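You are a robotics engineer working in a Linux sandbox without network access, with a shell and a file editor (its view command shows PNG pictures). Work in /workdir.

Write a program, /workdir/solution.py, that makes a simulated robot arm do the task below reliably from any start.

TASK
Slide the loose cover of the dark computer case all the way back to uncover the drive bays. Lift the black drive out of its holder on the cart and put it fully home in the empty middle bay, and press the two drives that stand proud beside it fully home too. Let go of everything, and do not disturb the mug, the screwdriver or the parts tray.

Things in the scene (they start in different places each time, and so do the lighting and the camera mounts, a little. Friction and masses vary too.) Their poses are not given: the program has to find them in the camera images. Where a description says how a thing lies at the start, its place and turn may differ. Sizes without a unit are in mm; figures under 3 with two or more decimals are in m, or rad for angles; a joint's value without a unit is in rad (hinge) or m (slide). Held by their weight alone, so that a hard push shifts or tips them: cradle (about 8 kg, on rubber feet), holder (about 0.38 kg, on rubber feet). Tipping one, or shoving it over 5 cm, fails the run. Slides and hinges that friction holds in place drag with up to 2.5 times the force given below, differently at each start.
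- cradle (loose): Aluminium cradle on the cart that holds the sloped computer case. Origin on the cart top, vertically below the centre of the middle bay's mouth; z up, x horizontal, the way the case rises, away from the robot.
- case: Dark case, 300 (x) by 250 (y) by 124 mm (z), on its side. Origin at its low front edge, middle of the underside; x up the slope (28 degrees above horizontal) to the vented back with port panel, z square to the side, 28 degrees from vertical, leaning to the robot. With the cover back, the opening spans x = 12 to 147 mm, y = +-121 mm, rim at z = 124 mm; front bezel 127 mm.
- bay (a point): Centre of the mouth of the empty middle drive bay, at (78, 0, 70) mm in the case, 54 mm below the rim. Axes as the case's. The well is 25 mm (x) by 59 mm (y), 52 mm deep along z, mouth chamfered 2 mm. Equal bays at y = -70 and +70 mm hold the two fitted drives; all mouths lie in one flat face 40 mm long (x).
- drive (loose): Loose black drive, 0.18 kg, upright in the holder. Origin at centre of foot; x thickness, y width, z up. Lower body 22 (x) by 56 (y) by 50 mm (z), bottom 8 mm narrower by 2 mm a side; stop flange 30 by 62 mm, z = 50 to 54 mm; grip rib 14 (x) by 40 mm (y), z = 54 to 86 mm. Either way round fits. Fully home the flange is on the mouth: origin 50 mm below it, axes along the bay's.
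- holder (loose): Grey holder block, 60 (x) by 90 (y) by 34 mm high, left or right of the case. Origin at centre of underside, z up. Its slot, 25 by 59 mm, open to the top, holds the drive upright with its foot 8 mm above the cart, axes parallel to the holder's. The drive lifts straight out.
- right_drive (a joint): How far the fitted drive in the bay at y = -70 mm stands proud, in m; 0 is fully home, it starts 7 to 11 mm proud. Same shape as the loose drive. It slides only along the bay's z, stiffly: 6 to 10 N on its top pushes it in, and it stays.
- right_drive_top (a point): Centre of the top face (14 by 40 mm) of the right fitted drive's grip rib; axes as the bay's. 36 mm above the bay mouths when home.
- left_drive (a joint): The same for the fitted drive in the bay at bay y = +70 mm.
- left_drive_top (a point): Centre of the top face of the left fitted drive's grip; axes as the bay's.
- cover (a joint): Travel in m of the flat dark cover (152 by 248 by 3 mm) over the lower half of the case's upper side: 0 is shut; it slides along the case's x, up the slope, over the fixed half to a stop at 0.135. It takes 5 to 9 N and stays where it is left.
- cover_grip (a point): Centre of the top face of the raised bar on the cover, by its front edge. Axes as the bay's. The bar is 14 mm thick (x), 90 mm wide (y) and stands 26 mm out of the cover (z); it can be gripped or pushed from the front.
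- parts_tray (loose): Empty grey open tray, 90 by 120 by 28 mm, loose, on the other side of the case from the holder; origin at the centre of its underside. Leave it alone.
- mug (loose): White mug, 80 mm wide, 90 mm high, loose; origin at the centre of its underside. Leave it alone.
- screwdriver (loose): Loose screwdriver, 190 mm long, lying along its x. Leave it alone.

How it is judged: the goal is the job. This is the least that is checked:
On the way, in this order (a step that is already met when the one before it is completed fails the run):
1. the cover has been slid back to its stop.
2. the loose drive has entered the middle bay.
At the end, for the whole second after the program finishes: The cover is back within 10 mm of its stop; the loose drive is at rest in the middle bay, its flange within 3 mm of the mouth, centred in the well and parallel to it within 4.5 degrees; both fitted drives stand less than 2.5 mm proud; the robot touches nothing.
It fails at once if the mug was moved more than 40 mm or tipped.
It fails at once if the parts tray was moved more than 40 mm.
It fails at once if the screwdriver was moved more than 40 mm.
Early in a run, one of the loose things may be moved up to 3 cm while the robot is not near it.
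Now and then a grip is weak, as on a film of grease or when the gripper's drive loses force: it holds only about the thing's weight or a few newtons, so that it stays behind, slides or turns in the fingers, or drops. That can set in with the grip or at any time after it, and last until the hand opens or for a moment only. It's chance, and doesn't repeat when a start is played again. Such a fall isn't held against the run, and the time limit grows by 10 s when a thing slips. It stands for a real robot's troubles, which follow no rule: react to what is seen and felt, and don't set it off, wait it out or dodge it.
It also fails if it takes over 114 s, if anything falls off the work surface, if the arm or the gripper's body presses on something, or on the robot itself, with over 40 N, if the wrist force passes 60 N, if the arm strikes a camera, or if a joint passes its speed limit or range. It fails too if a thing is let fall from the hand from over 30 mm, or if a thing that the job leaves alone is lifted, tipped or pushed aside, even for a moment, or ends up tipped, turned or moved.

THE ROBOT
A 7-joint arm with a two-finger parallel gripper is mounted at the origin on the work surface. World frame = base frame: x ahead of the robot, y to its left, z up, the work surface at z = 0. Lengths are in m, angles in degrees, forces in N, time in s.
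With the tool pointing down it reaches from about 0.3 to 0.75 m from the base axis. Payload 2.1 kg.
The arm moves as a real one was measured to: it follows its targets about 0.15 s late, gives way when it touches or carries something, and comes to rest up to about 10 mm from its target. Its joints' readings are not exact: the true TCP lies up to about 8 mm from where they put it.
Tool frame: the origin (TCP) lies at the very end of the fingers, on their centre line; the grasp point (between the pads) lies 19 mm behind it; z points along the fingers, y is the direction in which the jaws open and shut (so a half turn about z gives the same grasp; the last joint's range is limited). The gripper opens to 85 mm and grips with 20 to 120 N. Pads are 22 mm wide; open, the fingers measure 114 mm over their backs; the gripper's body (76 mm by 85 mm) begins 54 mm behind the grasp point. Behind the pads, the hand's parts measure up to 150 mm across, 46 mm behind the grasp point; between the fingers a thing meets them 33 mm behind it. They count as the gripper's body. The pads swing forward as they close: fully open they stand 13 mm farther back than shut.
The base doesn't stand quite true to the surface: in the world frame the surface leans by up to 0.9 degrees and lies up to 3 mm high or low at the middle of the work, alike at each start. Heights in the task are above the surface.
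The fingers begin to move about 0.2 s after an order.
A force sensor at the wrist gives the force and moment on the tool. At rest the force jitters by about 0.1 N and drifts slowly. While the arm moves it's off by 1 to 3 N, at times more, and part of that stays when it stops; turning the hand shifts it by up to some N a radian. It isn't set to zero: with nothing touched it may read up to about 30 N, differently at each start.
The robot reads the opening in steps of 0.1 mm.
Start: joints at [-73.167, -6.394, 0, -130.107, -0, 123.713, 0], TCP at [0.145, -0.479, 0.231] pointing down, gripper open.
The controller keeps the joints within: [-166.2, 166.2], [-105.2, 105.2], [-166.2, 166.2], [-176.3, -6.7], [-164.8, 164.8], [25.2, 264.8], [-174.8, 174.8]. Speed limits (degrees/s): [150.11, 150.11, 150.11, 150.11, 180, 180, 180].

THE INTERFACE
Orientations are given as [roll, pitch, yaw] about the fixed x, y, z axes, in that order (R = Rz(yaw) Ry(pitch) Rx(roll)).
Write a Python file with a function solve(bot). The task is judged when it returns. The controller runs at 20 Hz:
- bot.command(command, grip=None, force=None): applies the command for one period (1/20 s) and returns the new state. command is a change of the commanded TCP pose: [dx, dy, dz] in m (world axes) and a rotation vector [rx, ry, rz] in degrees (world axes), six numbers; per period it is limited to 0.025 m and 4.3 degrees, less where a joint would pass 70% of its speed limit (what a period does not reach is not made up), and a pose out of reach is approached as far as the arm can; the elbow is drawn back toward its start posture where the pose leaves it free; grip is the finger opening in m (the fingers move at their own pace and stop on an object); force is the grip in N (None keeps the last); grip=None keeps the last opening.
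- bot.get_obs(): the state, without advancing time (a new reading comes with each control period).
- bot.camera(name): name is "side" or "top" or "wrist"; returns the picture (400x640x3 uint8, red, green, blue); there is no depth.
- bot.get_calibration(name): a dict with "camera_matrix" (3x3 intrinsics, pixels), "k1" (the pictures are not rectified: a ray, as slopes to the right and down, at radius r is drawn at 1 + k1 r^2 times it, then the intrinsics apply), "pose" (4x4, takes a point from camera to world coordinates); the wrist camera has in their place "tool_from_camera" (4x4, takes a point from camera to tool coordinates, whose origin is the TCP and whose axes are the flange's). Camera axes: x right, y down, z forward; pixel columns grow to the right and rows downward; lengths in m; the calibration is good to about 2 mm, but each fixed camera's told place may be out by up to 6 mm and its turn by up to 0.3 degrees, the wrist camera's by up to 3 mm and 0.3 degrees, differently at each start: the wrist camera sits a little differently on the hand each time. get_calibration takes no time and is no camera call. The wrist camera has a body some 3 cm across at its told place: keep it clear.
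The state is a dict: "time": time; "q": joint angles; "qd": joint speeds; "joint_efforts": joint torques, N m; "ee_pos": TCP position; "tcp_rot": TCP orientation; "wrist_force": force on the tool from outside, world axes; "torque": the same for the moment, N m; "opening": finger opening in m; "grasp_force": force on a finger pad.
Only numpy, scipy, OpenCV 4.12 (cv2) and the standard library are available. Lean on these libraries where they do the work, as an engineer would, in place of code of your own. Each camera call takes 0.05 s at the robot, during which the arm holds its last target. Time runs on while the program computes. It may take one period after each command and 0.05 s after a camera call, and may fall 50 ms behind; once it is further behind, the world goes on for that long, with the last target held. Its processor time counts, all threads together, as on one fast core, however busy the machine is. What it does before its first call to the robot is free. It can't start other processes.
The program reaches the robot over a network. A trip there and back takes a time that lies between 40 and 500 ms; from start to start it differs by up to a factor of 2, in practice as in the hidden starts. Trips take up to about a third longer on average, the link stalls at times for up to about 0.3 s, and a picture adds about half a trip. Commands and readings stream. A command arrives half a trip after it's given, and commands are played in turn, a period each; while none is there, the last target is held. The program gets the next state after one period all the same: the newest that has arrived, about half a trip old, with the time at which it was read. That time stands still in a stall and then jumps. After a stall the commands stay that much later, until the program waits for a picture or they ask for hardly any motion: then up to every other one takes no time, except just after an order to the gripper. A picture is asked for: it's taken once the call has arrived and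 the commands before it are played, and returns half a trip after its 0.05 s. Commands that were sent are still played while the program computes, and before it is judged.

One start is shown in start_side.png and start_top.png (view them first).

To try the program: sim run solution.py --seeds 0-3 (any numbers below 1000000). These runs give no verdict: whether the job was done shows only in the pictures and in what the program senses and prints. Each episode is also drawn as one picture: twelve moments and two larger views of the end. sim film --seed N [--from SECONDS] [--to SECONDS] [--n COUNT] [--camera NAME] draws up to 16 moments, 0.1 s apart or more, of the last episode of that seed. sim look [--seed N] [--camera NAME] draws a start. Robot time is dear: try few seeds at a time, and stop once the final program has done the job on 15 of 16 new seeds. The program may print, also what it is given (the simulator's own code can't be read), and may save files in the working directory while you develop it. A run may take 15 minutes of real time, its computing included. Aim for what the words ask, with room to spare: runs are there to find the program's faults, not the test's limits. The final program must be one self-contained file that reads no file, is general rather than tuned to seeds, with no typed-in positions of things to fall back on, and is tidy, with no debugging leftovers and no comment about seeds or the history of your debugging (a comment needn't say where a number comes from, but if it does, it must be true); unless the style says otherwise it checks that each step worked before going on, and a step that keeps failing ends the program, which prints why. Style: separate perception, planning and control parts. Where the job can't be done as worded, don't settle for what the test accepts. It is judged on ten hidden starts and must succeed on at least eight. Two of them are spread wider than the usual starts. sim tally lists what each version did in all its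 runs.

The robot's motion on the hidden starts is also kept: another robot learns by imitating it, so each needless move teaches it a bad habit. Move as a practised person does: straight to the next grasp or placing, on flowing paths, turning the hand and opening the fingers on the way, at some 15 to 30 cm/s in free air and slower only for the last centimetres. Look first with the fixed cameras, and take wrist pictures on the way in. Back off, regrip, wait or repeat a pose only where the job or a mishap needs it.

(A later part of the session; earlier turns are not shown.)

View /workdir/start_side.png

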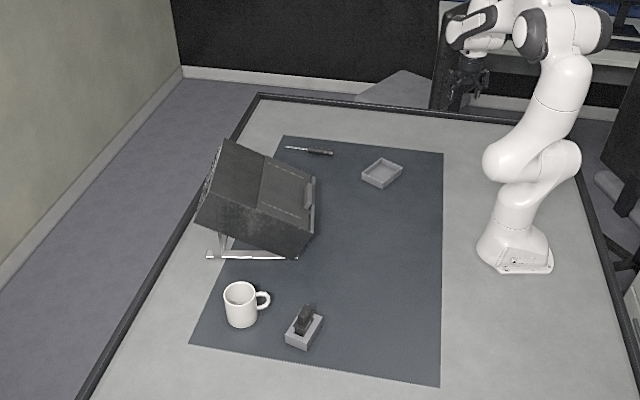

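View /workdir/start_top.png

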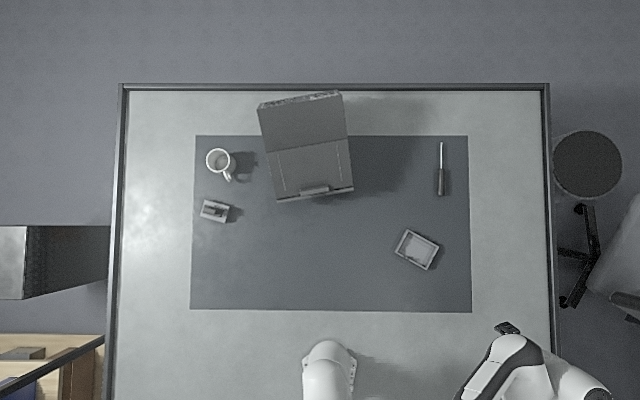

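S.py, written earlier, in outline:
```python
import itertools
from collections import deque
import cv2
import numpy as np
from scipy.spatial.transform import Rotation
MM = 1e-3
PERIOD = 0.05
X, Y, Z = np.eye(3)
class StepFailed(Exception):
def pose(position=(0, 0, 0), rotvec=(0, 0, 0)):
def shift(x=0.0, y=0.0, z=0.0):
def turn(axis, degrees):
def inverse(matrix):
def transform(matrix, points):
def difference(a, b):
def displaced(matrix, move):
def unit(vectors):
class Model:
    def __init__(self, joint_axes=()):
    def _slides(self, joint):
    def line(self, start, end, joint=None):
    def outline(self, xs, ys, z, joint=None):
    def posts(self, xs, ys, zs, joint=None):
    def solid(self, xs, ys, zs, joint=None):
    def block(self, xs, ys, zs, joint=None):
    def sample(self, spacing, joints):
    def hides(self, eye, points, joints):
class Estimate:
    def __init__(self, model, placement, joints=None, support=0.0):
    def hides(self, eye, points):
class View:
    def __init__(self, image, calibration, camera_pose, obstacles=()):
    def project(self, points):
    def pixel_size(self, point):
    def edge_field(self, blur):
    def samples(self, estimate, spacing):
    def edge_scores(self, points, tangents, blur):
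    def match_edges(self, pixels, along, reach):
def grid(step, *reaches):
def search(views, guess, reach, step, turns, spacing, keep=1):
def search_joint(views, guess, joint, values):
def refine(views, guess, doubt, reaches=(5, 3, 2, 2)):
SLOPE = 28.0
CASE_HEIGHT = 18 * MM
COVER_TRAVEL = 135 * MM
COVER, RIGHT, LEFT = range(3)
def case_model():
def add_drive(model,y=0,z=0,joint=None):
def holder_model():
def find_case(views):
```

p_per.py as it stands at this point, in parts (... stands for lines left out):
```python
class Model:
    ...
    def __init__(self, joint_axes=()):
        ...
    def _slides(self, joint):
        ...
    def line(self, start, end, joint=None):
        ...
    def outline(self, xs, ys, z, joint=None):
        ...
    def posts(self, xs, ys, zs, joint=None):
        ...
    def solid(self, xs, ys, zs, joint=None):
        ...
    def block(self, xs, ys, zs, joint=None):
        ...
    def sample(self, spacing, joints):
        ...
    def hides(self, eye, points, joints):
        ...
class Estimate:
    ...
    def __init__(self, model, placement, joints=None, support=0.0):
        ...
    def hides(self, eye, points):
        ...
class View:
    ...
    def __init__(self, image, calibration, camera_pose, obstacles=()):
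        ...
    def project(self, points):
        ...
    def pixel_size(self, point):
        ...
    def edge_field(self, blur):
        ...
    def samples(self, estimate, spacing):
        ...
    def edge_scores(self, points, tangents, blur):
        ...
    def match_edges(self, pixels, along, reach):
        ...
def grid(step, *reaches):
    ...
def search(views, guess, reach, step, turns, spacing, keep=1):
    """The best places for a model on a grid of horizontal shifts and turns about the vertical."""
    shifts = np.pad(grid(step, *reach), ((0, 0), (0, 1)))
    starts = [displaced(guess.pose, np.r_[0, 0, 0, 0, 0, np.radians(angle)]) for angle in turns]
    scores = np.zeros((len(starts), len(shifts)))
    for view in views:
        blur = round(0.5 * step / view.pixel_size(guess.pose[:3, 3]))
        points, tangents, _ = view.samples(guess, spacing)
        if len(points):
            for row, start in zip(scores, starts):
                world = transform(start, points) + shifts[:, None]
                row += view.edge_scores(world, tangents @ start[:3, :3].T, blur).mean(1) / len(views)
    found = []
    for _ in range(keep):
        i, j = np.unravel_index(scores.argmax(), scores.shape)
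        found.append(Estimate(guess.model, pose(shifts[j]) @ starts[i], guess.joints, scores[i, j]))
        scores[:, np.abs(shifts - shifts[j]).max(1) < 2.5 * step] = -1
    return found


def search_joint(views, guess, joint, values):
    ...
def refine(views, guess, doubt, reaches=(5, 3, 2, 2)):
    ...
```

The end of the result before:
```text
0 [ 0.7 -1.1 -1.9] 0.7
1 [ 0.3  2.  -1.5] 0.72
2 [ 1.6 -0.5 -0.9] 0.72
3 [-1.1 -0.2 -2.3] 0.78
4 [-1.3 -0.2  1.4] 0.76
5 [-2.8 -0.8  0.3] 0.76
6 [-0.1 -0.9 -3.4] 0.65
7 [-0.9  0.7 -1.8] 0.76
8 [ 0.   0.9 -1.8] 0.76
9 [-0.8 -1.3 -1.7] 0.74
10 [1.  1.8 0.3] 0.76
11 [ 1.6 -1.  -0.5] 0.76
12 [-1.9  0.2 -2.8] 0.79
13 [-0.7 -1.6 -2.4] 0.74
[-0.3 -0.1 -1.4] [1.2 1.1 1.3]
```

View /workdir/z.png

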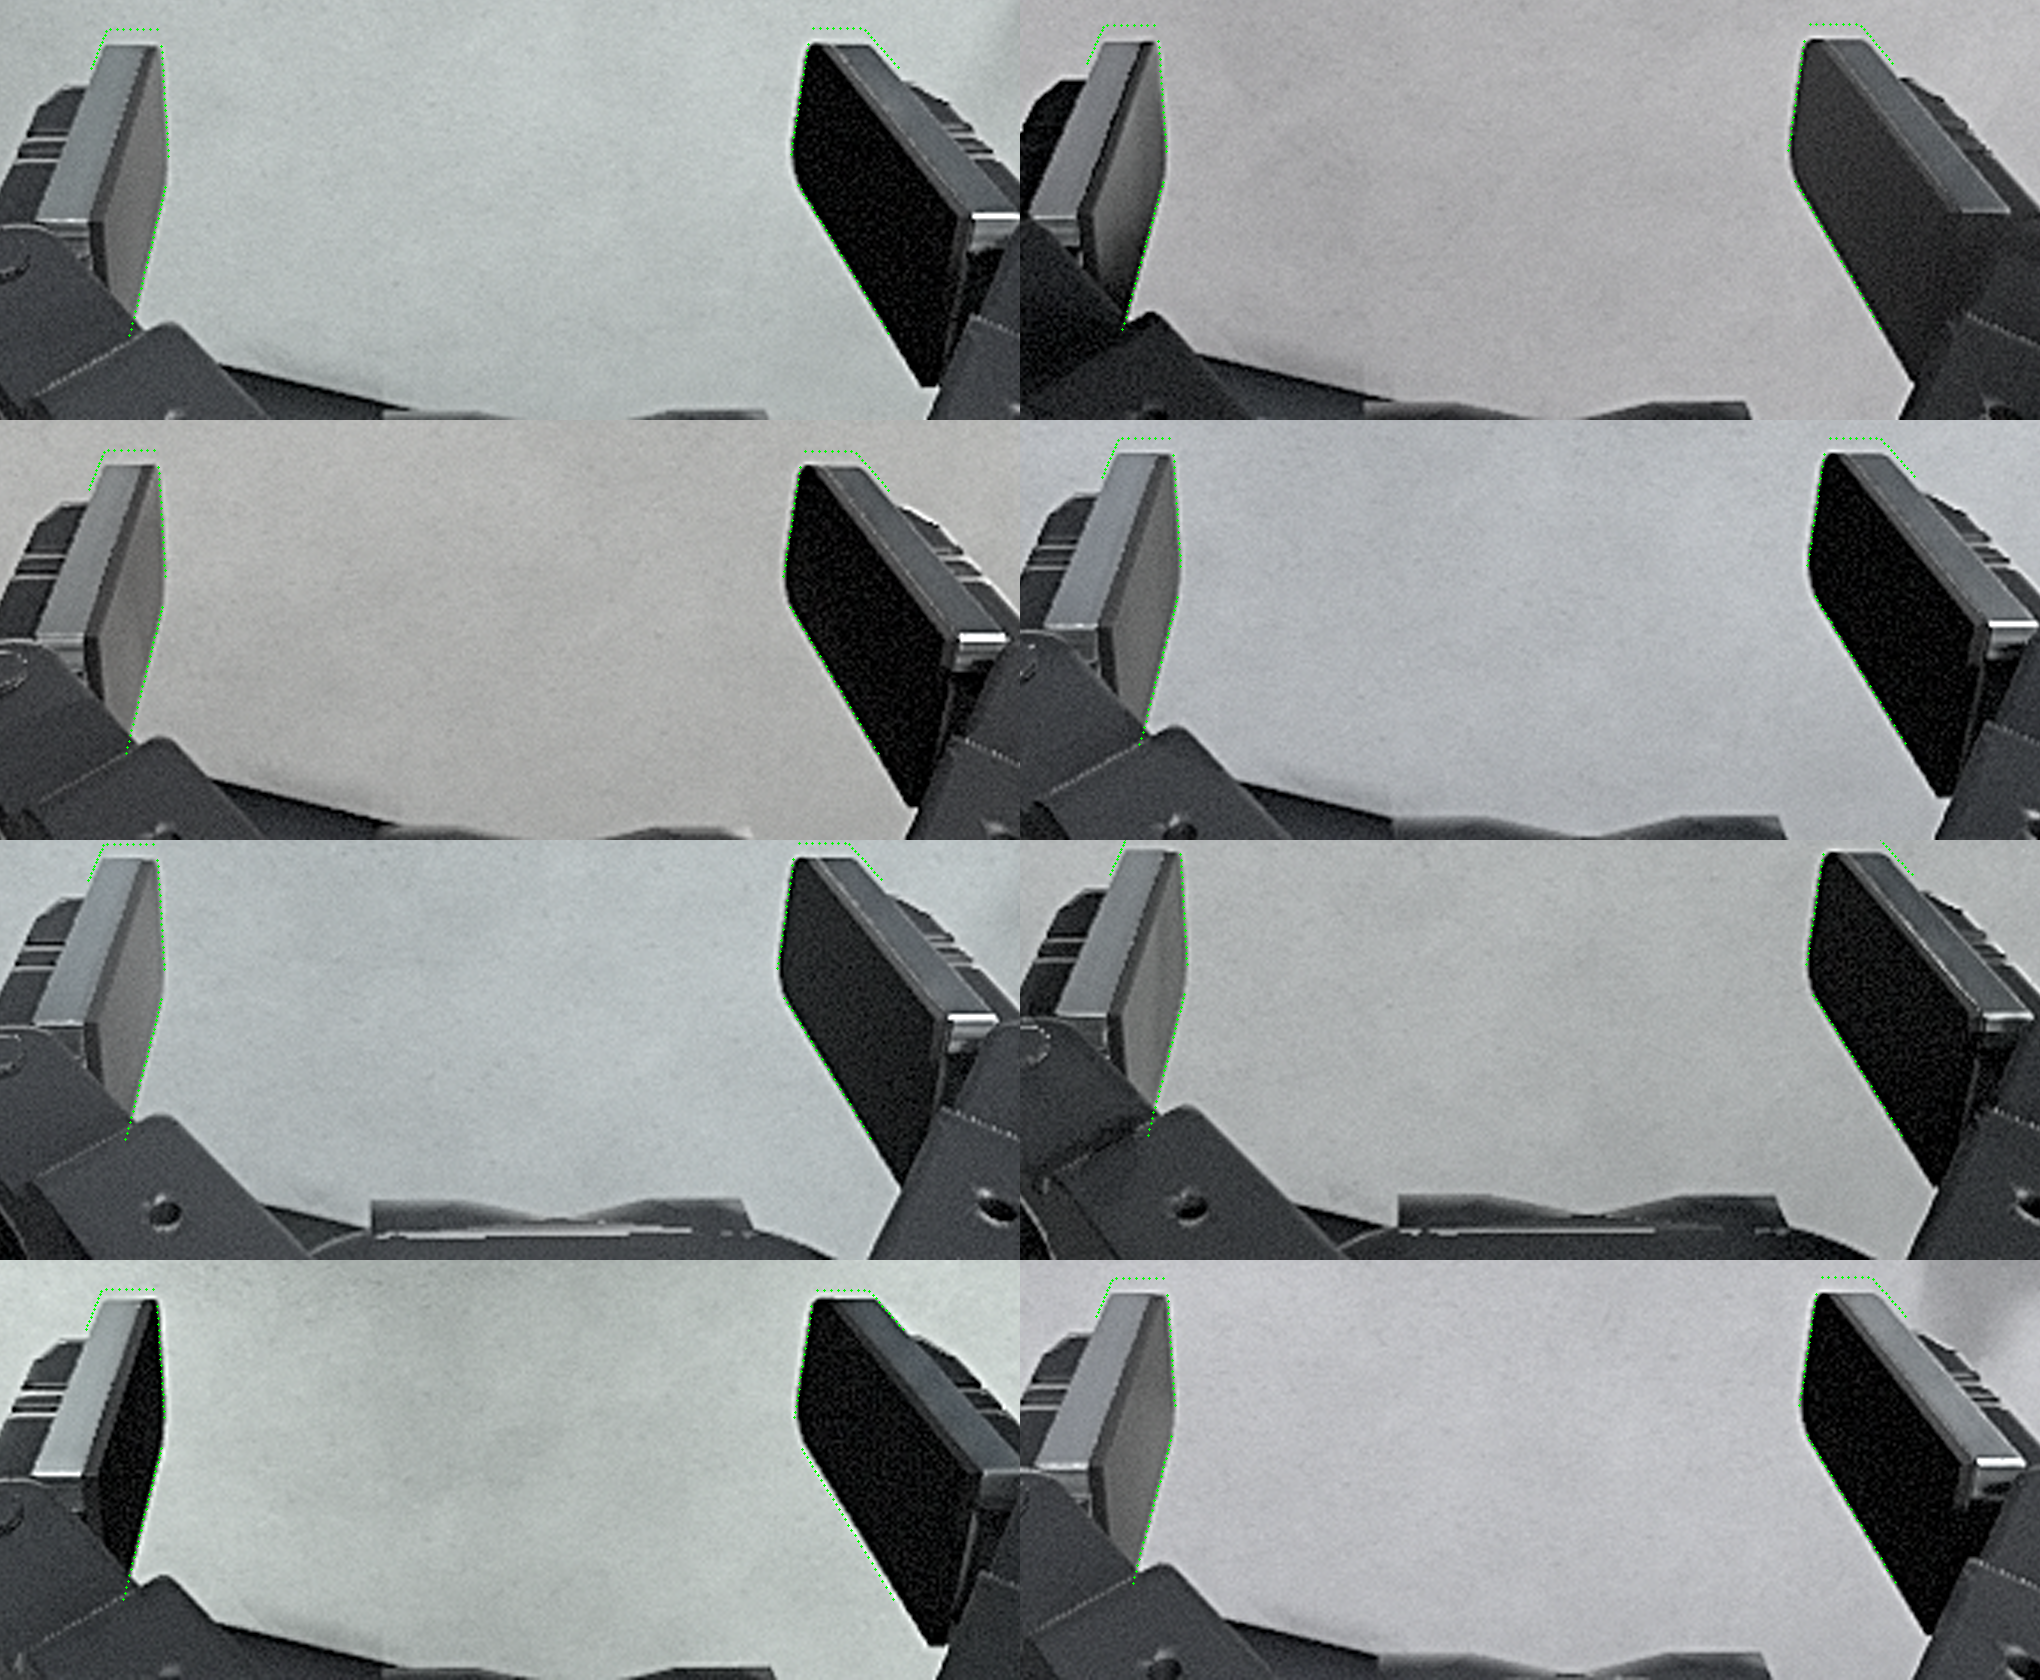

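```bash
cd /workdir; python3 - <<'E'
s=open('p_per.py').read()
s=s.replace('''    """The best places for a model on a grid of horizontal shifts and turns about the vertical."""
    shifts = np.pad(grid(step, *reach), ((0, 0), (0, 1)))''','''    """The best places for a model on a grid of shifts (mm) and turns about the vertical (degrees)."""
    shifts, step = grid(step, *reach) * MM, step * MM''')
open('p_per.py','w').write(s)
E
cat > p_mod.py <<'E'

SLOPE = 28.0
CASE_HEIGHT = 21 * MM
COVER_TRAVEL = 135 * MM
COVER, RIGHT, LEFT = range(3)
BAY_Y = {RIGHT: -70, LEFT: 70}
HOME = (78, 0, 20)

def add_drive(model,x=0,y=0,z=0,joint=None,body=True):
    if body:
        model.solid((x-11,x+11),(y-28,y+28),(z+8,z+50),joint)
        model.posts((x-11,x+11),(y-28,y+28),(z+8,z+50),joint)
    model.block((x-15,x+15),(y-31,y+31),(z+50,z+54),joint)
    model.block((x-7,x+7),(y-20,y+20),(z+54,z+86),joint)

def case_model(opened):
    model = Model([X, Z, Z])
    model.solid((0, 12), (-125, 125), (0, 127))
    model.solid((147, 300), (-125, 125), (0, 124))
    model.solid((0, 300), (-125, 125), (0, 4))
    model.outline((0, 300), (-125, 125), 0)
    model.posts((0, 300), (-125, 125), (0, 124))
    model.line((300, -125, 124), (300, 125, 124))
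    for ys in ((-125,-121),(121,125)):
        model.solid((0,300),ys,(0,124))
    for y in (-125, 125):
        model.line((12, y, 124), (300, y, 124))
    model.outline((0, 12), (-125, 125), 127)
    model.solid((12, 164), (-124, 124), (125, 128), COVER)
    for x in (12, 164):
        model.line((x, -124, 128), (x, 124, 128), COVER)
    model.block((17, 31), (-45, 45), (128, 154), COVER)
    if opened:
        for y in (-121, 121):
            model.line((12, y, 124), (147, y, 124))
        model.outline((63.5,92.5),(-31.5,31.5),70)
        for joint,y in BAY_Y.items():
            add_drive(model,78,y,20,joint,False)
    return model

def holder_model():
    model=Model()
    model.block((-30,30),(-45,45),(0,34))
    model.outline((-30,30),(-45,45),1)
    add_drive(model,z=8)
    return model
def drive_model():
    model=Model(); add_drive(model)
    model.outline((-11,11),(-28,28),8); model.outline((-9,9),(-26,26),0)
    return model
def hand_model(opening):
    model=Model(); half=opening/MM/2
    for s in(-1,1):
        model.solid((-13,13),sorted((s*(half-2),s*(half+17))),(-60,2))
        model.solid((-21,21),sorted((s*(half-12),s*80)),(-110,-37))
    model.solid((-40,40),(-45,45),(-140,-68))
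    return model
CASE=case_model(False); OPEN_CASE=case_model(True); HOLDER=holder_model(); DRIVE=drive_model()

def best(estimates):
    return max(estimates,key=lambda e:e.support)

def find_case(views):
    guess=Estimate(CASE,pose((0.55,0,CASE_HEIGHT))@turn(Y,-SLOPE),(8*MM,0,0))
    rough=search(views[:1],guess,(160,260,0),12,np.arange(-32,33,4),16,keep=5)
    b=best(search(views,r,(12,12,0),4,np.arange(-3,3.1,1.5),8)[0] for r in rough)
    b=search_joint(views,b,COVER,np.arange(0,40,2)*MM)
    return refine(views,b,(5,5,5,.5,.5,1,3,1,1),(3,2,2))

def find_holder(views,case):
    found=[]
    for side in(-1,1):
        guess=Estimate(HOLDER,pose((0.45,case.pose[1,3]+side*0.33,0)))
        rough=search(views[:1],guess,(200,200,0),8,np.arange(-45,46,15),7,keep=5)
        found+=[search(views,r,(9,9,0),3,np.arange(-10,11,5),4)[0] for r in rough]
    return refine(views,best(found),(5,5,2,.3,.3,4),(2,2))

def locate_case(view,case):
    rough=search([view],case,(44,44,8),4,(-4,-2,0,2,4),22,keep=4)
    return best(refine([view],search_joint([view],r,COVER,np.arange(0,40)*MM),(5,5,5,1,1,2,3,1,1),(6,4,2,2)) for r in rough)

def locate_holder(view,holder):
    rough=search([view],holder,(48,48,8),4,np.arange(-12,13,4),12,keep=3)
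    return best(refine([view],r,(5,5,5,.7,.7,3),(6,4,2,2)) for r in rough)
E
cat > p_ctl.py <<'E'

class Arm:
    SMOOTHING = np.hanning(12)[1:-1] / np.hanning(12).sum()
    TURN_SPEED = np.radians(50)
    GAIN = 1.6
    TRIM_LIMIT = np.r_[[15 * MM] * 3, [np.radians(4)] * 3]

    def __init__(self, bot):
        self.bot = bot
        self.state = bot.get_obs()
        self.sent = self.reference = self.target = self.pose
        self.targets = deque([self.target] * len(self.SMOOTHING), len(self.SMOOTHING))
        self.trail = deque([self.target] * 15, 15)
        self.trim = np.zeros(6)
        self.free = np.eye(6)
        self.error = np.zeros(6)
        self.grip = self.grip_force = None

    @property
    def pose(self):
        return pose(self.state["ee_pos"], Rotation.from_euler("xyz", self.state["tcp_rot"], degrees=True).as_rotvec())

    def step(self, target):
        self.target = target
        self.targets.append(target)
        mean = np.tensordot(self.SMOOTHING, np.array(self.targets), 1)
        u, _, vt = np.linalg.svd(mean[:3, :3])
        mean[:3, :3] = u @ vt
        self.reference = mean
        self.trail.append(mean)
        wanted = displaced(mean, self.trim)
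        move = difference(wanted, self.sent)
        self.sent = wanted
        before = self.state["time"]
        self.state = self.bot.command(np.r_[move[:3], np.degrees(move[3:])], self.grip, self.grip_force)
        self.grip = self.grip_force = None
        if self.state["time"] > before:
            self._update_trim()

    def _update_trim(self):
        trail = np.array(self.trail)[:-3]
        trail = (trail[:-1, None] + np.linspace(0, 1, 8)[:, None, None] * np.diff(trail, axis=0)[:, None]).reshape(-1, 4, 4)
        actual = self.pose
        gaps = (((trail - actual)[:, :3] * (0.1, 0.1, 0.1, 1)) ** 2).sum((1, 2))
        self.error = difference(trail[gaps.argmin()], actual)
        self.trim = np.clip(self.trim + self.GAIN * PERIOD * self.free @ self.error, -self.TRIM_LIMIT, self.TRIM_LIMIT)

    def move(self, goal, speed):
        start, move = self.target, difference(goal, self.target)
        duration = max(np.linalg.norm(move[:3]) / speed, np.linalg.norm(move[3:]) / self.TURN_SPEED)
        count = max(1, int(np.ceil(duration / PERIOD)))
        for i in range(1, count + 1):
            self.step(displaced(start, move * i / count))

    def wait(self, seconds):
        for _ in range(round(seconds / PERIOD)):
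            self.step(self.target)

    def stop(self):
        self.wait(len(self.SMOOTHING) * PERIOD)

    def halt(self):
        self.target = self.reference
        self.targets.extend([self.target] * len(self.SMOOTHING))

    def push(self, direction, speed, limit, dist):
        zero=self.state["wrist_force"]
        self.free=np.eye(6); self.free[:3,:3]-=np.outer(direction,direction)
        for _ in range(int(dist/speed/PERIOD)):
            self.step(pose(direction*speed*PERIOD)@self.target)
            if (zero-self.state["wrist_force"])@direction>limit: break
        self.halt()
    def look(self):
        self.stop()
        image=self.bot.camera("wrist"); self.state=self.bot.get_obs(); cal=self.bot.get_calibration("wrist")
        return View(image,cal,self.pose@cal["tool_from_camera"],[Estimate(hand_model(self.state["opening"]),self.pose)])

def hand(frame,x,y,z,lean): return frame@shift(x,y,z)@turn(Y,lean)@turn(X,180)
def solve(bot):
    arm=Arm(bot)
    V=[View(bot.camera(c),bot.get_calibration(c),bot.get_calibration(c)['pose']) for c in('top','side')]
    case=find_case(V); holder=find_holder(V,case)
    arm.grip=0.0
    arm.move(hand(case.pose,20,0,225,18),.3)
    c2=locate_case(arm.look(),case); print(difference(c2.pose,case.pose),c2.joints,c2.support); case=c2; C=case.pose
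    s=case.joints[0]/MM
    arm.move(hand(C,s-8,0,165,18),.2); arm.move(hand(C,s-8,0,138,18),.08); arm.wait(.2)
    arm.push(C[:3,0],.08,30,.12); arm.push(C[:3,0],.03,8,.06); arm.wait(.6)
    arm.move(hand(C,125,0,145,18),.1); arm.free=np.eye(6)
    arm.move(hand(C,78,0,170,10),.2); arm.look()
    for y in(70,-70):
        arm.move(hand(C,78,y,150,10),.2); arm.move(hand(C,78,y,125,10),.1)
        arm.push(-C[:3,2],.04,27,.07); arm.wait(.5)
        arm.move(hand(C,78,y,115,10),.15); arm.free=np.eye(6); arm.move(hand(C,78,y,150,10),.15)
    arm.move(hand(C,78,-70,190,10),.25); arm.grip=.065
    H=holder.pose
    up=hand(H,0,0,165,10); via=up.copy(); via[2,3]=.23
    arm.move(via,.3); arm.move(up,.3)
    h2=locate_holder(arm.look(),holder); print(difference(h2.pose,holder.pose),h2.support); H=h2.pose
    arm.move(hand(H,0,0,110,10),.15); arm.move(hand(H,0,0,67,10),.07); arm.stop(); arm.wait(.3)
    arm.grip=0.0; arm.grip_force=60; arm.wait(1.0)
    G=inverse(arm.pose)@H@shift(z=8)
    arm.move(hand(H,0,0,120,10),.12); arm.move(hand(H,0,0,220,10),.25); arm.look()
    arm.move(C@shift(78,0,170)@inverse(G),.25); arm.move(C@shift(78,0,130)@inverse(G),.2); arm.look()
    arm.move(C@shift(78,0,90)@inverse(G),.1); arm.look()
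    pickle_G=print(G)
    arm.move(C@shift(78,0,170)@inverse(G),.2)
    arm.move(hand(H,0,0,220,10),.25); arm.stop()
E
cat > dev.py <<'E'
import sys,pickle,hashlib,importlib.util,traceback,time
sys.path.insert(0,'/workdir')
import numpy as np
import S
class Rec:
    def __init__(s,b): s.b=b; s.log=[]; s.pics=[]; s.cal={c:b.get_calibration(c) for c in('top','side','wrist')}; s.arm=None
    def command(s,c,grip=None,force=None):
        o=s.b.command(c,grip,force); a=s.arm
        s.log.append(dict(o=o,c=np.array(c),grip=grip,ref=a.reference,trim=a.trim.copy(),err=a.error.copy(),fn=[f.f_code.co_name for f in frames()])); return o
    def get_obs(s): return s.b.get_obs()
    def get_calibration(s,n): return s.b.get_calibration(n)
    def camera(s,n):
        im=s.b.camera(n); s.pics.append(dict(n=n,im=im,o=s.b.get_obs(),k=len(s.log),fn=[f.f_code.co_name for f in frames()])); return im
def frames():
    f=sys._getframe(2);L=[]
    while f and f.f_globals.get('__name__')=='S': L.append(f); f=f.f_back
    return L
def solve(bot):
    r=Rec(bot); init=S.Arm.__init__; calls=[]
    def ini(self,b): init(self,b); r.arm=self
    S.Arm.__init__=ini
    def plain(x):
        if isinstance(x,S.Estimate): return dict(pose=x.pose,joints=x.joints,support=x.support)
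        if isinstance(x,np.ndarray) or isinstance(x,(int,float,bool)): return x
        if isinstance(x,tuple): return tuple(plain(k) for k in x)
    for n in dir(S):
        if n.startswith(('find_','locate_')):
            def w(*a,f=getattr(S,n),n=n,**k):
                t=time.process_time(); e=f(*a,**k); calls.append(dict(n=n,pic=len(r.pics)-1,args=[plain(x) for x in a],out=plain(e),t=time.process_time()-t)); return e
            setattr(S,n,w)
    np.set_printoptions(precision=4,suppress=True,linewidth=200)
    try: S.solve(r)
    finally:
        h=hashlib.md5(r.pics[0]['im'].tobytes()).hexdigest()[:6]; print('ID',h)
        pickle.dump(dict(log=r.log,pics=r.pics,cal=r.cal,calls=calls),open(f'/workdir/data/r_{h}.pkl','wb'))
E
cat > go.sh <<'E'
#!/bin/bash
cd /workdir; cat p_head.py p_per.py p_mod.py p_ctl.py > S.py
sim run ${2:-dev.py} --seeds $1 > last.log; cat last.log
python3 - <<'P'
import re,os
for b in open('last.log').read().split('\nseed '):
    m=re.search(r'ID (\w{6})',b); s=re.match(r'(?:seed )?(\d+):',b)
    if m and s: os.rename(f'data/r_{m[1]}.pkl',f'data/r{s[1]}.pkl')
P
E
chmod +x go.sh; ./go.sh 2
cat > lg.py <<'E'
import S,pickle,sys,numpy as np
from S import *
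np.set_printoptions(precision=1,suppress=True,linewidth=220,formatter={'float':lambda x:f'{x:6.1f}'})
d=pickle.load(open(f'data/r{sys.argv[1]}.pkl','rb')); a,b,st=map(float,sys.argv[2:5])
C=[c for c in d['calls'] if c['n']=='locate_case'][0]['out']['pose']
if len(sys.argv)>5: C=[c for c in d['calls'] if c['n']==sys.argv[5]][0]['out']['pose']
R=C[:3,:3]; F0=d['log'][0]['o']['wrist_force']
for i,l in enumerate(d['log']):
    o=l['o']
    if a<=o['time']<=b and i%st==0:
        print(f"{o['time']:5.2f}",'ref',transform(inverse(C),l['ref'][:3,3])*1e3,'act',transform(inverse(C),o['ee_pos'])*1e3,'err',l['err'][:3]@R*1e3,np.degrees(l['err'][3:]@R),'trim',l['trim'][:3]@R*1e3,'F',(o['wrist_force']-F0)@R,f"{o['opening']*1e3:.1f} {o['grasp_force']:.0f}",l['fn'][1])
E
python3 lg.py 2 4 20 3
```

```text
seed 2: ran (31.48 s, 0.84 s of it while the program computed)
  peaks (forces smoothed over 0.04 s; joint_speed as a share of its limit): {'wrist_N': 37.64, 'joint_speed': 0.31}
  printed:
    [ 0.0222  0.007   0.0018 -0.0037 -0.005  -0.0056] [0.0138 0.     0.    ] 0.8808290155440415
    [ 0.0058 -0.0044  0.0044 -0.0094 -0.0075 -0.0103] 0.927007299270073
    [[ 0.9863 -0.0022 -0.1649  0.0075]
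     [-0.0045 -0.9999 -0.0138  0.0016]
     [-0.1649  0.0143 -0.9862  0.0606]
     [ 0.      0.      0.      1.    ]]
    ID 0a7a9c
seed 2 drawn, picture: /workdir/pics/film_16_2.png
1 run
 4.45 ref [   2.1  -10.9  230.7] act [   4.3  -14.9  226.1] err [  -2.9    2.2    7.3] [  -1.0   -0.1    0.8] trim [   5.6   -2.8   -6.3] F [   0.0    0.6    0.2] 0.0 0 move
 4.57 ref [   2.9   -8.5  216.1] act [   4.3  -15.1  226.1] err [  -2.3    3.8    6.2] [  -0.9   -0.2    0.9] trim [   4.9   -2.1   -4.6] F [   0.1    0.6    0.2] 0.0 0 move
 4.73 ref [   4.4   -4.2  189.8] act [   4.7  -15.7  226.4] err [  -2.4    5.3    0.6] [  -0.9   -0.1    0.8] trim [   4.4   -1.0   -4.1] F [   0.4    0.3    0.4] 0.0 0 move
 4.91 ref [   5.5   -0.9  166.5] act [   2.1  -15.2  222.8] err [  -2.4    5.3    0.5] [  -0.8   -0.1    0.8] trim [   4.2   -0.5   -4.1] F [  -0.2   -0.0    0.9] 0.0 0 move
 5.05 ref [   5.8   -0.0  151.6] act [  -0.2  -12.5  210.8] err [   2.1    5.1    1.2] [   0.1   -0.5    0.3] trim [   4.5    0.7   -3.8] F [  -1.0    0.8   -0.4] 0.0 0 wait
 5.19 ref [   5.8    0.0  142.1] act [   1.1  -11.1  199.7] err [   3.3    4.8    1.3] [  -0.0   -0.8    0.3] trim [   5.3    1.9   -3.6] F [   0.1    0.1    0.3] 0.0 0 wait
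 5.36 ref [   6.8    0.0  138.3] act [   1.0   -7.3  176.5] err [   3.1    5.3    0.5] [   0.4   -0.5    0.0] trim [   5.5    3.1   -3.4] F [  -0.5    1.1   -0.1] 0.0 0 push
 5.48 ref [  12.8    0.0  138.0] act [   0.8   -4.4  158.2] err [   4.9    4.4    0.5] [   0.3   -0.8    0.0] trim [   5.5    4.3   -3.2] F [  -0.8    1.0   -0.3] 0.0 0 push
 5.64 ref [  23.8    0.0  138.0] act [   2.9   -2.3  143.4] err [   3.5    2.8   -0.2] [   0.1   -0.9    0.1] trim [   5.5    5.1   -3.1] F [  -0.2    0.8   -0.5] 0.0 0 push
 5.80 ref [  35.8    0.0  138.0] act [   4.7   -0.7  138.1] err [   1.8    1.2    0.4] [   0.1   -0.8    0.1] trim [   5.5    5.5   -3.1] F [  -4.4   -2.3   11.9] 0.0 5 push
 5.95 ref [  47.8    0.0  138.0] act [   5.2   -0.6  138.2] err [   1.2    0.6    0.8] [   0.2   -0.7    0.0] trim [   5.5    5.7   -2.9] F [  -8.7   -3.1   10.7] 0.0 6 push
 6.11 ref [  59.8    0.0  138.0] act [   6.1   -0.6  138.5] err [   1.2    0.6   -0.2] [   0.3   -0.8   -0.0] trim [   5.5    5.8   -2.8] F [ -12.5   -2.2    2.9] 0.0 6 push
 6.26 ref [  71.8    0.0  138.0] act [  15.0   -0.6  138.5] err [   1.7    0.6   -0.5] [   0.3   -0.7    0.2] trim [   5.5    6.0   -2.9] F [ -12.0   -2.9    1.9] 0.0 6 push
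 6.41 ref [  83.8    0.0  138.0] act [  27.9   -0.4  138.5] err [   0.1    0.4   -0.5] [   0.4   -0.5    0.6] trim [   5.5    6.1   -3.0] F [ -12.1   -2.5    1.8] 0.0 6 push
 6.55 ref [  95.8    0.0  138.0] act [  39.5   -0.3  138.5] err [   2.4    0.3   -0.5] [   0.4   -0.3    0.9] trim [   5.5    6.2   -3.2] F [ -11.4   -2.4    1.5] 0.0 6 push
 6.70 ref [ 107.8    0.0  138.0] act [  51.2   -0.2  138.5] err [   1.8    0.3   -0.6] [   0.5   -0.1    1.3] trim [   5.5    6.2   -3.3] F [ -11.9   -2.0    1.4] 0.0 6 push
 6.85 ref [ 108.2    0.0  138.0] act [  63.2   -0.3  138.6] err [  -0.0    0.2   -0.6] [   0.5    0.1    1.3] trim [   5.5    6.3   -3.4] F [ -11.4   -2.3    2.2] 0.0 6 push
 6.97 ref [ 110.4    0.0  138.0] act [  72.5   -0.3  138.6] err [   2.6    0.2   -0.6] [   0.5    0.2    1.2] trim [   5.5    6.4   -3.6] F [ -11.7   -2.4    2.2] 0.0 6 push
 7.16 ref [ 114.5    0.0  138.0] act [  87.7   -0.4  138.6] err [   1.2    0.3   -0.6] [   0.4    0.3    0.9] trim [   5.5    6.4   -3.7] F [ -10.5   -2.3    3.5] 0.0 6 push
 7.31 ref [ 119.0    0.0  138.0] act [  93.1   -0.5  138.5] err [   4.9    0.4   -0.5] [   0.4    0.3    0.6] trim [   5.5    6.5   -3.8] F [ -11.0   -2.7    4.9] 0.0 6 push
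 7.46 ref [ 123.5    0.0  138.0] act [  94.0   -0.7  138.6] err [  14.1    0.6   -0.6] [   0.4    0.2    0.0] trim [   5.5    6.7   -4.0] F [ -11.6   -2.5    4.2] 0.0 6 push
 7.61 ref [ 128.0    0.0  138.0] act [  97.2   -0.9  138.6] err [  13.4    0.7   -0.7] [   0.4    0.2   -0.2] trim [   5.5    6.8   -4.1] F [ -11.3   -2.3    4.5] 0.0 6 push
 7.75 ref [ 132.5    0.0  138.0] act [ 101.8   -0.9  138.6] err [  10.0    0.9   -0.6] [   0.4    0.3   -0.7] trim [   5.5    7.1   -4.3] F [ -11.8   -2.0    4.0] 0.0 6 push
 7.88 ref [ 137.0    0.0  138.0] act [ 106.2   -1.1  138.6] err [   9.4    1.0   -0.6] [   0.4    0.3   -0.9] trim [   5.5    7.3   -4.4] F [ -11.6   -2.3    4.8] 0.0 6 push
 8.04 ref [ 141.5    0.0  138.0] act [ 111.3   -1.1  138.7] err [   9.6    1.1   -0.6] [   0.4    0.3   -1.1] trim [   5.5    7.6   -4.6] F [ -11.7   -1.5    5.0] 0.0 6 push
 8.20 ref [ 146.0    0.0  138.0] act [ 116.0   -1.1  138.7] err [   9.0    1.1   -0.7] [   0.4    0.3   -1.1] trim [   5.5    7.8   -4.7] F [ -11.4   -2.0    5.1] 0.0 6 push
 8.33 ref [ 150.5    0.0  138.0] act [ 120.0   -1.0  138.8] err [   9.3    1.0   -0.7] [   0.3    0.2   -1.0] trim [   5.5    8.1   -4.9] F [ -11.5   -1.9    5.2] 0.0 6 push
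 8.50 ref [ 155.0    0.0  138.0] act [ 125.0   -0.9  138.8] err [   8.8    1.0   -0.8] [   0.2    0.1   -0.7] trim [   5.5    8.3   -5.1] F [ -11.4   -2.4    5.1] 0.0 6 push
 8.66 ref [ 159.5    0.0  138.0] act [ 129.7   -0.8  138.8] err [   9.1    0.8   -0.8] [   0.1    0.0   -0.5] trim [   5.5    8.5   -5.3] F [ -11.4   -2.1    5.2] 0.0 6 push
 8.76 ref [ 161.0    0.0  138.0] act [ 130.2   -0.8  139.0] err [   9.9    0.8   -0.9] [   0.1   -0.2   -0.3] trim [   5.5    8.6   -5.4] F [ -14.3   -2.3    6.1] 0.0 8 wait
 8.93 ref [ 161.0    0.0  138.0] act [ 130.1   -0.8  139.2] err [  16.0    0.8   -1.2] [   0.1   -1.1   -0.1] trim [   5.5    8.8   -5.7] F [ -17.0   -2.5    6.9] 0.0 9 wait
 9.11 ref [ 161.0    0.0  138.0] act [ 130.0   -0.8  139.5] err [  20.5    0.8   -1.4] [   0.2   -1.6    0.0] trim [   5.5    9.0   -6.0] F [ -20.0   -2.7    7.7] 0.0 11 wait
 9.23 ref [ 161.0    0.0  138.0] act [ 129.9   -0.9  139.6] err [  25.1    0.9   -1.6] [   0.3   -2.2    0.1] trim [   5.5    9.2   -6.4] F [ -20.3   -2.9    8.2] 0.0 11 wait
 9.41 ref [ 160.7    0.0  138.1] act [ 129.8   -0.9  139.6] err [  29.7    0.8   -1.6] [   0.3   -2.4    0.2] trim [   5.5    9.4   -6.8] F [ -20.1   -3.2    9.2] 0.0 11 move
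 9.55 ref [ 156.2    0.0  138.9] act [ 129.8   -0.8  139.5] err [  31.2    0.8   -1.6] [   0.3   -2.4    0.2] trim [   5.5    9.6   -7.2] F [ -19.8   -3.3   10.0] 0.0 11 move
 9.62 ref [ 145.2    0.0  141.1] act [ 129.8   -0.8  139.5] err [  28.7    0.8   -1.0] [   0.4   -2.4    0.1] trim [   5.5    9.8   -7.5] F [ -19.7   -3.5   10.3] 0.0 11 move
 9.85 ref [ 130.9    0.0  144.5] act [ 129.7   -0.9  139.4] err [  19.7    0.9    0.8] [   0.5   -2.4    0.1] trim [   8.9   10.0   -7.4] F [ -19.1   -4.0   11.6] 0.0 11 move
10.01 ref [ 112.4    0.0  152.1] act [ 129.5   -0.8  139.2] err [   6.5    0.8    3.8] [   0.5   -2.5    0.0] trim [  11.6   10.2   -6.8] F [ -16.6   -5.1   14.8] 0.0 10 move
10.16 ref [  91.7    0.0  162.7] act [ 129.3   -0.4  138.9] err [   2.3    0.6    5.3] [   0.4   -2.1    0.0] trim [  12.1   10.4   -5.5] F [  -9.7   -5.5   11.4] 0.0 6 wait
10.29 ref [  80.0    0.0  168.9] act [ 129.4    0.2  138.5] err [   1.6    0.1    5.8] [  -0.0   -0.7    0.1] trim [  12.6   10.4   -4.2] F [  -4.4   -5.0    5.0] 0.0 3 wait
10.44 ref [  78.0    0.0  170.0] act [ 127.7    8.2  136.5] err [   1.8   -3.6    7.4] [  -0.9    1.3    0.1] trim [  13.0   10.0   -2.6] F [   1.0    0.3   -0.2] 0.0 0 wait
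11.07 ref [  78.0    0.7  169.8] act [  88.5    8.3  166.4] err [  -3.1   -8.5   -0.3] [  -1.6    3.2   -0.5] trim [  13.0    7.6   -1.1] F [  -0.0    0.4    0.0] 0.0 0 move
11.23 ref [  78.0    9.4  167.3] act [  88.2    8.2  166.2] err [  -2.9   -8.0   -0.1] [  -1.5    3.1   -0.5] trim [  12.3    5.7   -1.2] F [  -0.2    0.6    0.2] 0.0 0 move
11.36 ref [  78.0   30.8  161.2] act [  88.2    8.1  166.2] err [  -3.4   -8.2    0.2] [  -1.5    3.0   -0.5] trim [  11.4    3.7   -1.1] F [  -0.2    0.4    0.2] 0.0 0 move
11.52 ref [  78.0   54.7  153.1] act [  87.9    9.2  166.4] err [ -10.2    0.2    1.4] [  -1.5    1.9   -0.5] trim [   9.0    3.8   -0.8] F [   0.1   -0.2   -0.2] 0.0 0 move
11.69 ref [  78.0   67.8  141.9] act [  86.2   23.4  166.8] err [  -8.6   -0.9   -1.8] [  -1.7    2.0   -0.3] trim [   6.7    3.7   -0.8] F [  -0.5   -0.4    0.3] 0.0 0 push
11.79 ref [  78.0   70.0  129.2] act [  84.3   39.5  164.2] err [  -6.3   -1.5   -5.2] [  -1.8    1.9   -0.3] trim [   5.0    3.4   -0.8] F [   0.0   -0.1    1.4] 0.0 0 push
11.98 ref [  78.0   70.0  120.2] act [  79.3   68.9  152.0] err [  -2.3   -3.5   -5.8] [  -1.7    1.3   -0.2] trim [   4.4    3.0   -0.8] F [  -0.3    1.8    1.3] 0.0 0 push
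12.13 ref [  78.0   70.0  114.0] act [  77.5   75.1  137.5] err [  -0.3   -5.7   -3.9] [  -1.3    0.8   -0.1] trim [   4.2    1.7   -0.8] F [  -0.1    1.2   -0.7] 0.0 0 push
12.26 ref [  78.0   70.0  108.0] act [  77.0   73.4  126.4] err [   1.0   -4.2   -0.0] [  -0.7    0.0    0.1] trim [   4.4    0.5   -0.8] F [  -1.4    1.9    8.4] -0.0 5 push
12.41 ref [  78.0   70.0  102.0] act [  77.0   73.5  124.3] err [   1.0   -3.5    0.2] [  -0.3   -0.5    0.3] trim [   4.6   -0.3   -0.8] F [  -2.0    0.7    7.5] -0.0 3 push
12.58 ref [  78.0   70.0   96.0] act [  76.9   73.3  122.7] err [   1.0   -3.4    0.0] [  -0.1   -0.5    0.4] trim [   4.9   -1.1   -0.8] F [  -2.0    1.5   10.5] -0.0 5 push
12.72 ref [  78.0   70.0   90.0] act [  76.9   73.2  118.7] err [   1.1   -3.2    0.1] [   0.1   -0.7    0.4] trim [   5.1   -1.9   -0.8] F [  -1.0    2.5   10.8] -0.0 5 push
12.89 ref [  78.0   70.0   88.0] act [  77.0   73.3  116.7] err [   1.0   -3.4   -2.7] [   0.4   -0.8    0.3] trim [   5.4   -2.7   -0.8] F [  -5.0    1.3   22.2] -0.0 10 wait
13.02 ref [  78.0   70.0   88.0] act [  76.9   73.2  116.5] err [   1.0   -3.2   -8.6] [   0.4   -0.8    0.3] trim [   5.6   -3.5   -0.8] F [  -4.8    1.6   26.4] -0.0 12 wait
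13.19 ref [  78.0   70.0   88.0] act [  76.9   73.1  116.4] err [   1.2   -3.1  -14.4] [   0.5   -0.8    0.2] trim [   5.9   -4.2   -0.8] F [  -5.0    2.3   28.8] -0.0 13 wait
13.34 ref [  78.0   70.0   88.1] act [  76.9   73.0  116.4] err [   1.1   -3.0  -20.4] [   0.5   -0.8    0.2] trim [   6.2   -4.9   -0.8] F [  -5.3    2.9   28.9] -0.0 13 move
13.49 ref [  78.0   70.0   91.9] act [  77.0   73.0  116.4] err [   1.1   -3.0  -26.4] [   0.6   -0.8    0.1] trim [   6.4   -5.7   -0.8] F [  -5.7    3.5   29.0] -0.0 13 move
13.64 ref [  78.0   70.0  105.5] act [  77.0   72.9  116.4] err [   1.1   -2.9  -26.7] [   0.6   -0.7    0.1] trim [   6.7   -6.4   -5.2] F [  -5.9    4.1   29.1] -0.0 13 move
13.76 ref [  78.0   69.9  125.5] act [  77.0   72.9  116.4] err [   1.0   -2.9  -16.5] [   0.7   -0.7    0.1] trim [   6.9   -7.1  -10.1] F [  -6.0    4.3   28.9] -0.0 13 move
13.93 ref [  78.0   64.2  142.5] act [  77.1   72.9  116.6] err [   1.0   -2.9    0.3] [   0.7   -0.7    0.0] trim [   7.2   -7.8  -11.4] F [  -6.2    4.5   23.5] -0.0 11 move
14.08 ref [  78.0   44.2  149.4] act [  77.3   72.8  117.2] err [   0.8   -2.8   -0.3] [   0.7   -0.6    0.0] trim [   7.4   -8.4  -11.4] F [  -3.8    5.6    8.1] -0.0 4 move
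14.23 ref [  78.0   15.0  150.0] act [  82.4   64.4  118.1] err [  -1.4   -0.1    0.3] [   0.8   -0.4    0.3] trim [   7.3   -8.9  -11.3] F [  -0.5    0.8   -0.6] 0.0 0 move
14.38 ref [  78.0  -15.0  150.0] act [  87.6   50.4  125.6] err [  -8.3   14.1    0.2] [   1.3    0.1    0.8] trim [   5.8   -6.5  -11.3] F [   0.6    1.3   -0.6] 0.0 0 move
14.52 ref [  78.0  -44.2  149.6] act [  88.3   24.9  132.4] err [ -10.3    1.2   20.0] [   1.6    0.5    0.6] trim [   3.4   -4.6   -7.9] F [  -0.7    1.1    0.1] 0.0 0 move
14.68 ref [  78.0  -64.2  144.6] act [  86.9  -11.5  132.9] err [  -9.9    0.6   16.7] [   2.1    0.5    0.3] trim [   1.0   -4.6   -3.7] F [   0.5    0.8    0.7] 0.0 0 move
14.82 ref [  78.0  -69.9  133.2] act [  83.7  -39.0  132.1] err [  -6.4   -0.0   18.0] [   1.7    0.4    0.2] trim [  -0.9   -4.7   -2.4] F [  -0.5    0.7   -0.1] 0.0 0 push
14.95 ref [  78.0  -70.0  122.8] act [  81.5  -59.4  134.0] err [  -4.3   -4.0   15.1] [   1.4    0.2    0.1] trim [  -2.1   -5.2   -2.4] F [  -0.7   -0.7    0.7] 0.0 0 push
15.12 ref [  78.0  -70.0  116.0] act [  77.5  -77.9  134.4] err [  -0.6    5.9   -0.8] [   0.6    0.1   -0.1] trim [  -2.6   -5.8   -2.4] F [   0.5   -0.1    0.9] 0.0 0 push
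15.28 ref [  78.0  -70.0  110.0] act [  71.8  -78.9  129.0] err [   4.7    9.3   -0.2] [  -0.2   -0.0   -0.3] trim [  -2.0   -3.6   -2.4] F [  -0.4    0.7    1.1] 0.0 0 push
15.41 ref [  78.0  -70.0  104.0] act [  71.3  -78.8  125.6] err [   6.7    8.8    0.1] [  -0.7    0.1   -0.4] trim [  -0.4   -1.5   -2.4] F [  -1.1   -0.3   10.8] 0.0 5 push
15.56 ref [  78.0  -70.0   98.0] act [  71.2  -78.7  124.4] err [   6.7    8.7    0.1] [  -1.0    0.1   -0.4] trim [   1.2    0.6   -2.4] F [  -0.9   -1.2   11.4] 0.0 5 push
15.74 ref [  78.0  -70.0   92.0] act [  71.3  -78.5  119.1] err [   6.8    8.6    0.2] [  -1.1    0.3   -0.4] trim [   2.8    2.7   -2.4] F [  -0.4   -2.6   11.5] 0.0 5 push
15.86 ref [  78.0  -70.0   90.0] act [  71.7  -78.4  118.1] err [   6.4    8.4   -2.1] [  -1.1    0.3   -0.5] trim [   4.4    4.7   -2.4] F [  -7.8   -5.8   28.5] 0.0 14 wait
16.01 ref [  78.0  -70.0   90.0] act [  71.6  -78.3  118.1] err [   6.3    8.3   -8.1] [  -1.1    0.3   -0.5] trim [   5.9    6.7   -2.4] F [  -7.4   -7.0   30.4] 0.0 15 wait
16.18 ref [  78.0  -70.0   90.0] act [  71.7  -78.2  118.0] err [   6.3    8.2  -14.0] [  -1.1    0.3   -0.5] trim [   7.4    8.7   -2.4] F [  -9.1   -8.6   34.2] 0.0 17 wait
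16.31 ref [  78.0  -70.0   90.1] act [  71.8  -78.0  118.0] err [   6.3    8.1  -20.0] [  -1.1    0.3   -0.3] trim [   9.0   10.6   -2.4] F [  -9.4   -9.5   34.2] 0.0 17 move
16.48 ref [  78.0  -70.0   93.6] act [  71.9  -77.9  118.1] err [   6.1    8.0  -26.1] [  -0.7   -0.0   -0.2] trim [  10.4   12.5   -2.4] F [ -10.2  -10.6   34.1] 0.0 17 move
16.62 ref [  78.0  -70.0  106.3] act [  72.0  -77.9  118.1] err [   6.0    7.9  -26.5] [  -0.3   -0.4   -0.0] trim [  11.3   14.3   -6.4] F [ -11.0  -11.1   34.4] 0.0 17 move
16.77 ref [  78.0  -70.0  125.7] act [  72.1  -77.8  118.2] err [   5.9    7.8  -17.1] [   0.1   -0.7    0.1] trim [   9.4   15.6   -9.6] F [ -11.2  -12.0   31.6] 0.0 16 move
16.93 ref [  78.0  -70.0  148.2] act [  72.2  -77.6  118.5] err [   5.9    7.7   -5.9] [   0.2   -0.8    0.1] trim [   8.9   16.6  -10.2] F [ -10.1  -12.6   22.8] 0.0 11 move
17.07 ref [  77.2  -73.5  173.2] act [  72.6  -76.9  118.8] err [   5.7    7.4    0.2] [   0.8   -1.0    0.1] trim [   9.1   17.1   -9.6] F [  -5.4   -8.2   10.7] 0.0 5 move
17.19 ref [  72.6  -94.5  190.6] act [  78.5  -64.5  120.0] err [  -0.1   -4.4    0.0] [   0.3   -0.3   -0.1] trim [   9.3   16.7   -9.3] F [  -0.4    0.0   -0.1] 0.0 0 move
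17.37 ref [  64.1 -133.0  198.1] act [  86.8  -49.9  128.1] err [  -6.0  -18.5    0.1] [  -0.4    0.5   -0.3] trim [   8.4   13.6   -9.3] F [  -0.7    2.5   -1.1] 0.0 0 move
17.53 ref [  54.9 -175.0  203.5] act [  94.9  -52.8  151.4] err [ -14.8  -19.9    0.2] [  -0.6    1.5   -0.1] trim [   5.5    8.7   -9.3] F [   0.6    2.5    0.3] 13.3 0 move
17.68 ref [  45.6 -217.0  209.0] act [  91.5  -74.8  174.0] err [ -16.4   -8.5   -1.8] [   0.1    0.8    0.6] trim [   1.5    5.5   -9.5] F [  -0.7    2.4    1.4] 34.6 0 move
17.82 ref [  36.4 -258.9  214.4] act [  79.6 -123.1  185.7] err [ -12.8    5.3    9.2] [   1.0    0.7    1.1] trim [  -1.7    6.5   -8.3] F [   1.1    1.4    0.9] 56.8 0 move
17.98 ref [  26.3 -297.4  216.4] act [  61.7 -178.1  190.2] err [  -8.0    5.6   12.7] [   1.3    2.1    0.7] trim [  -4.1    7.8   -5.6] F [  -0.2    0.3    0.7] 65.0 0 move
18.12 ref [  12.4 -318.3  201.9] act [  47.2 -219.2  198.7] err [  -3.3    4.1   11.9] [   1.4    2.6    0.4] trim [  -5.3    8.9   -2.6] F [   0.2    0.6    0.2] 65.0 0 wait
18.26 ref [  -2.1 -321.8  177.0] act [  35.3 -254.2  207.2] err [   2.0    2.7    6.9] [   1.3    2.8    0.0] trim [  -5.2    9.6   -0.6] F [   1.1    0.8    0.5] 65.0 0 wait
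18.43 ref [  -8.3 -321.7  165.5] act [  20.2 -296.4  213.5] err [   5.9    1.5    3.9] [   1.1    2.7   -0.3] trim [  -4.2    9.9    0.6] F [   1.0    0.1    1.4] 65.0 0 wait
18.55 ref [  -8.8 -321.7  164.6] act [   9.2 -313.2  206.7] err [   6.2   -2.0    0.5] [   0.8    2.5   -0.5] trim [  -2.7    9.5    1.0] F [   0.1   -0.1    0.4] 65.0 0 wait
19.41 ref [  -9.5 -321.8  162.9] act [ -12.0 -315.3  165.0] err [   3.2   -6.3   -0.4] [  -0.3   -1.7   -0.7] trim [  -1.7    8.3    0.8] F [  -0.2    0.6   -0.2] 65.0 0 move
19.57 ref [ -13.6 -322.3  152.8] act [ -12.0 -315.3  165.0] err [   3.1   -6.5   -0.8] [  -0.3   -1.7   -0.7] trim [  -0.9    6.7    0.7] F [  -0.1    0.5   -0.1] 65.0 0 move
19.73 ref [ -21.1 -323.2  134.6] act [ -12.3 -315.8  164.9] err [   3.2   -6.2   -0.8] [  -0.3   -1.7   -0.6] trim [  -0.2    5.2    0.5] F [   0.1    0.4    0.2] 65.0 0 move
19.88 ref [ -28.2 -323.9  118.2] act [ -15.6 -317.0  162.2] err [   4.3   -5.1   -1.2] [  -0.4   -1.9   -0.4] trim [   0.7    3.9    0.3] F [  -0.1    0.7    0.9] 65.0 0 move
```

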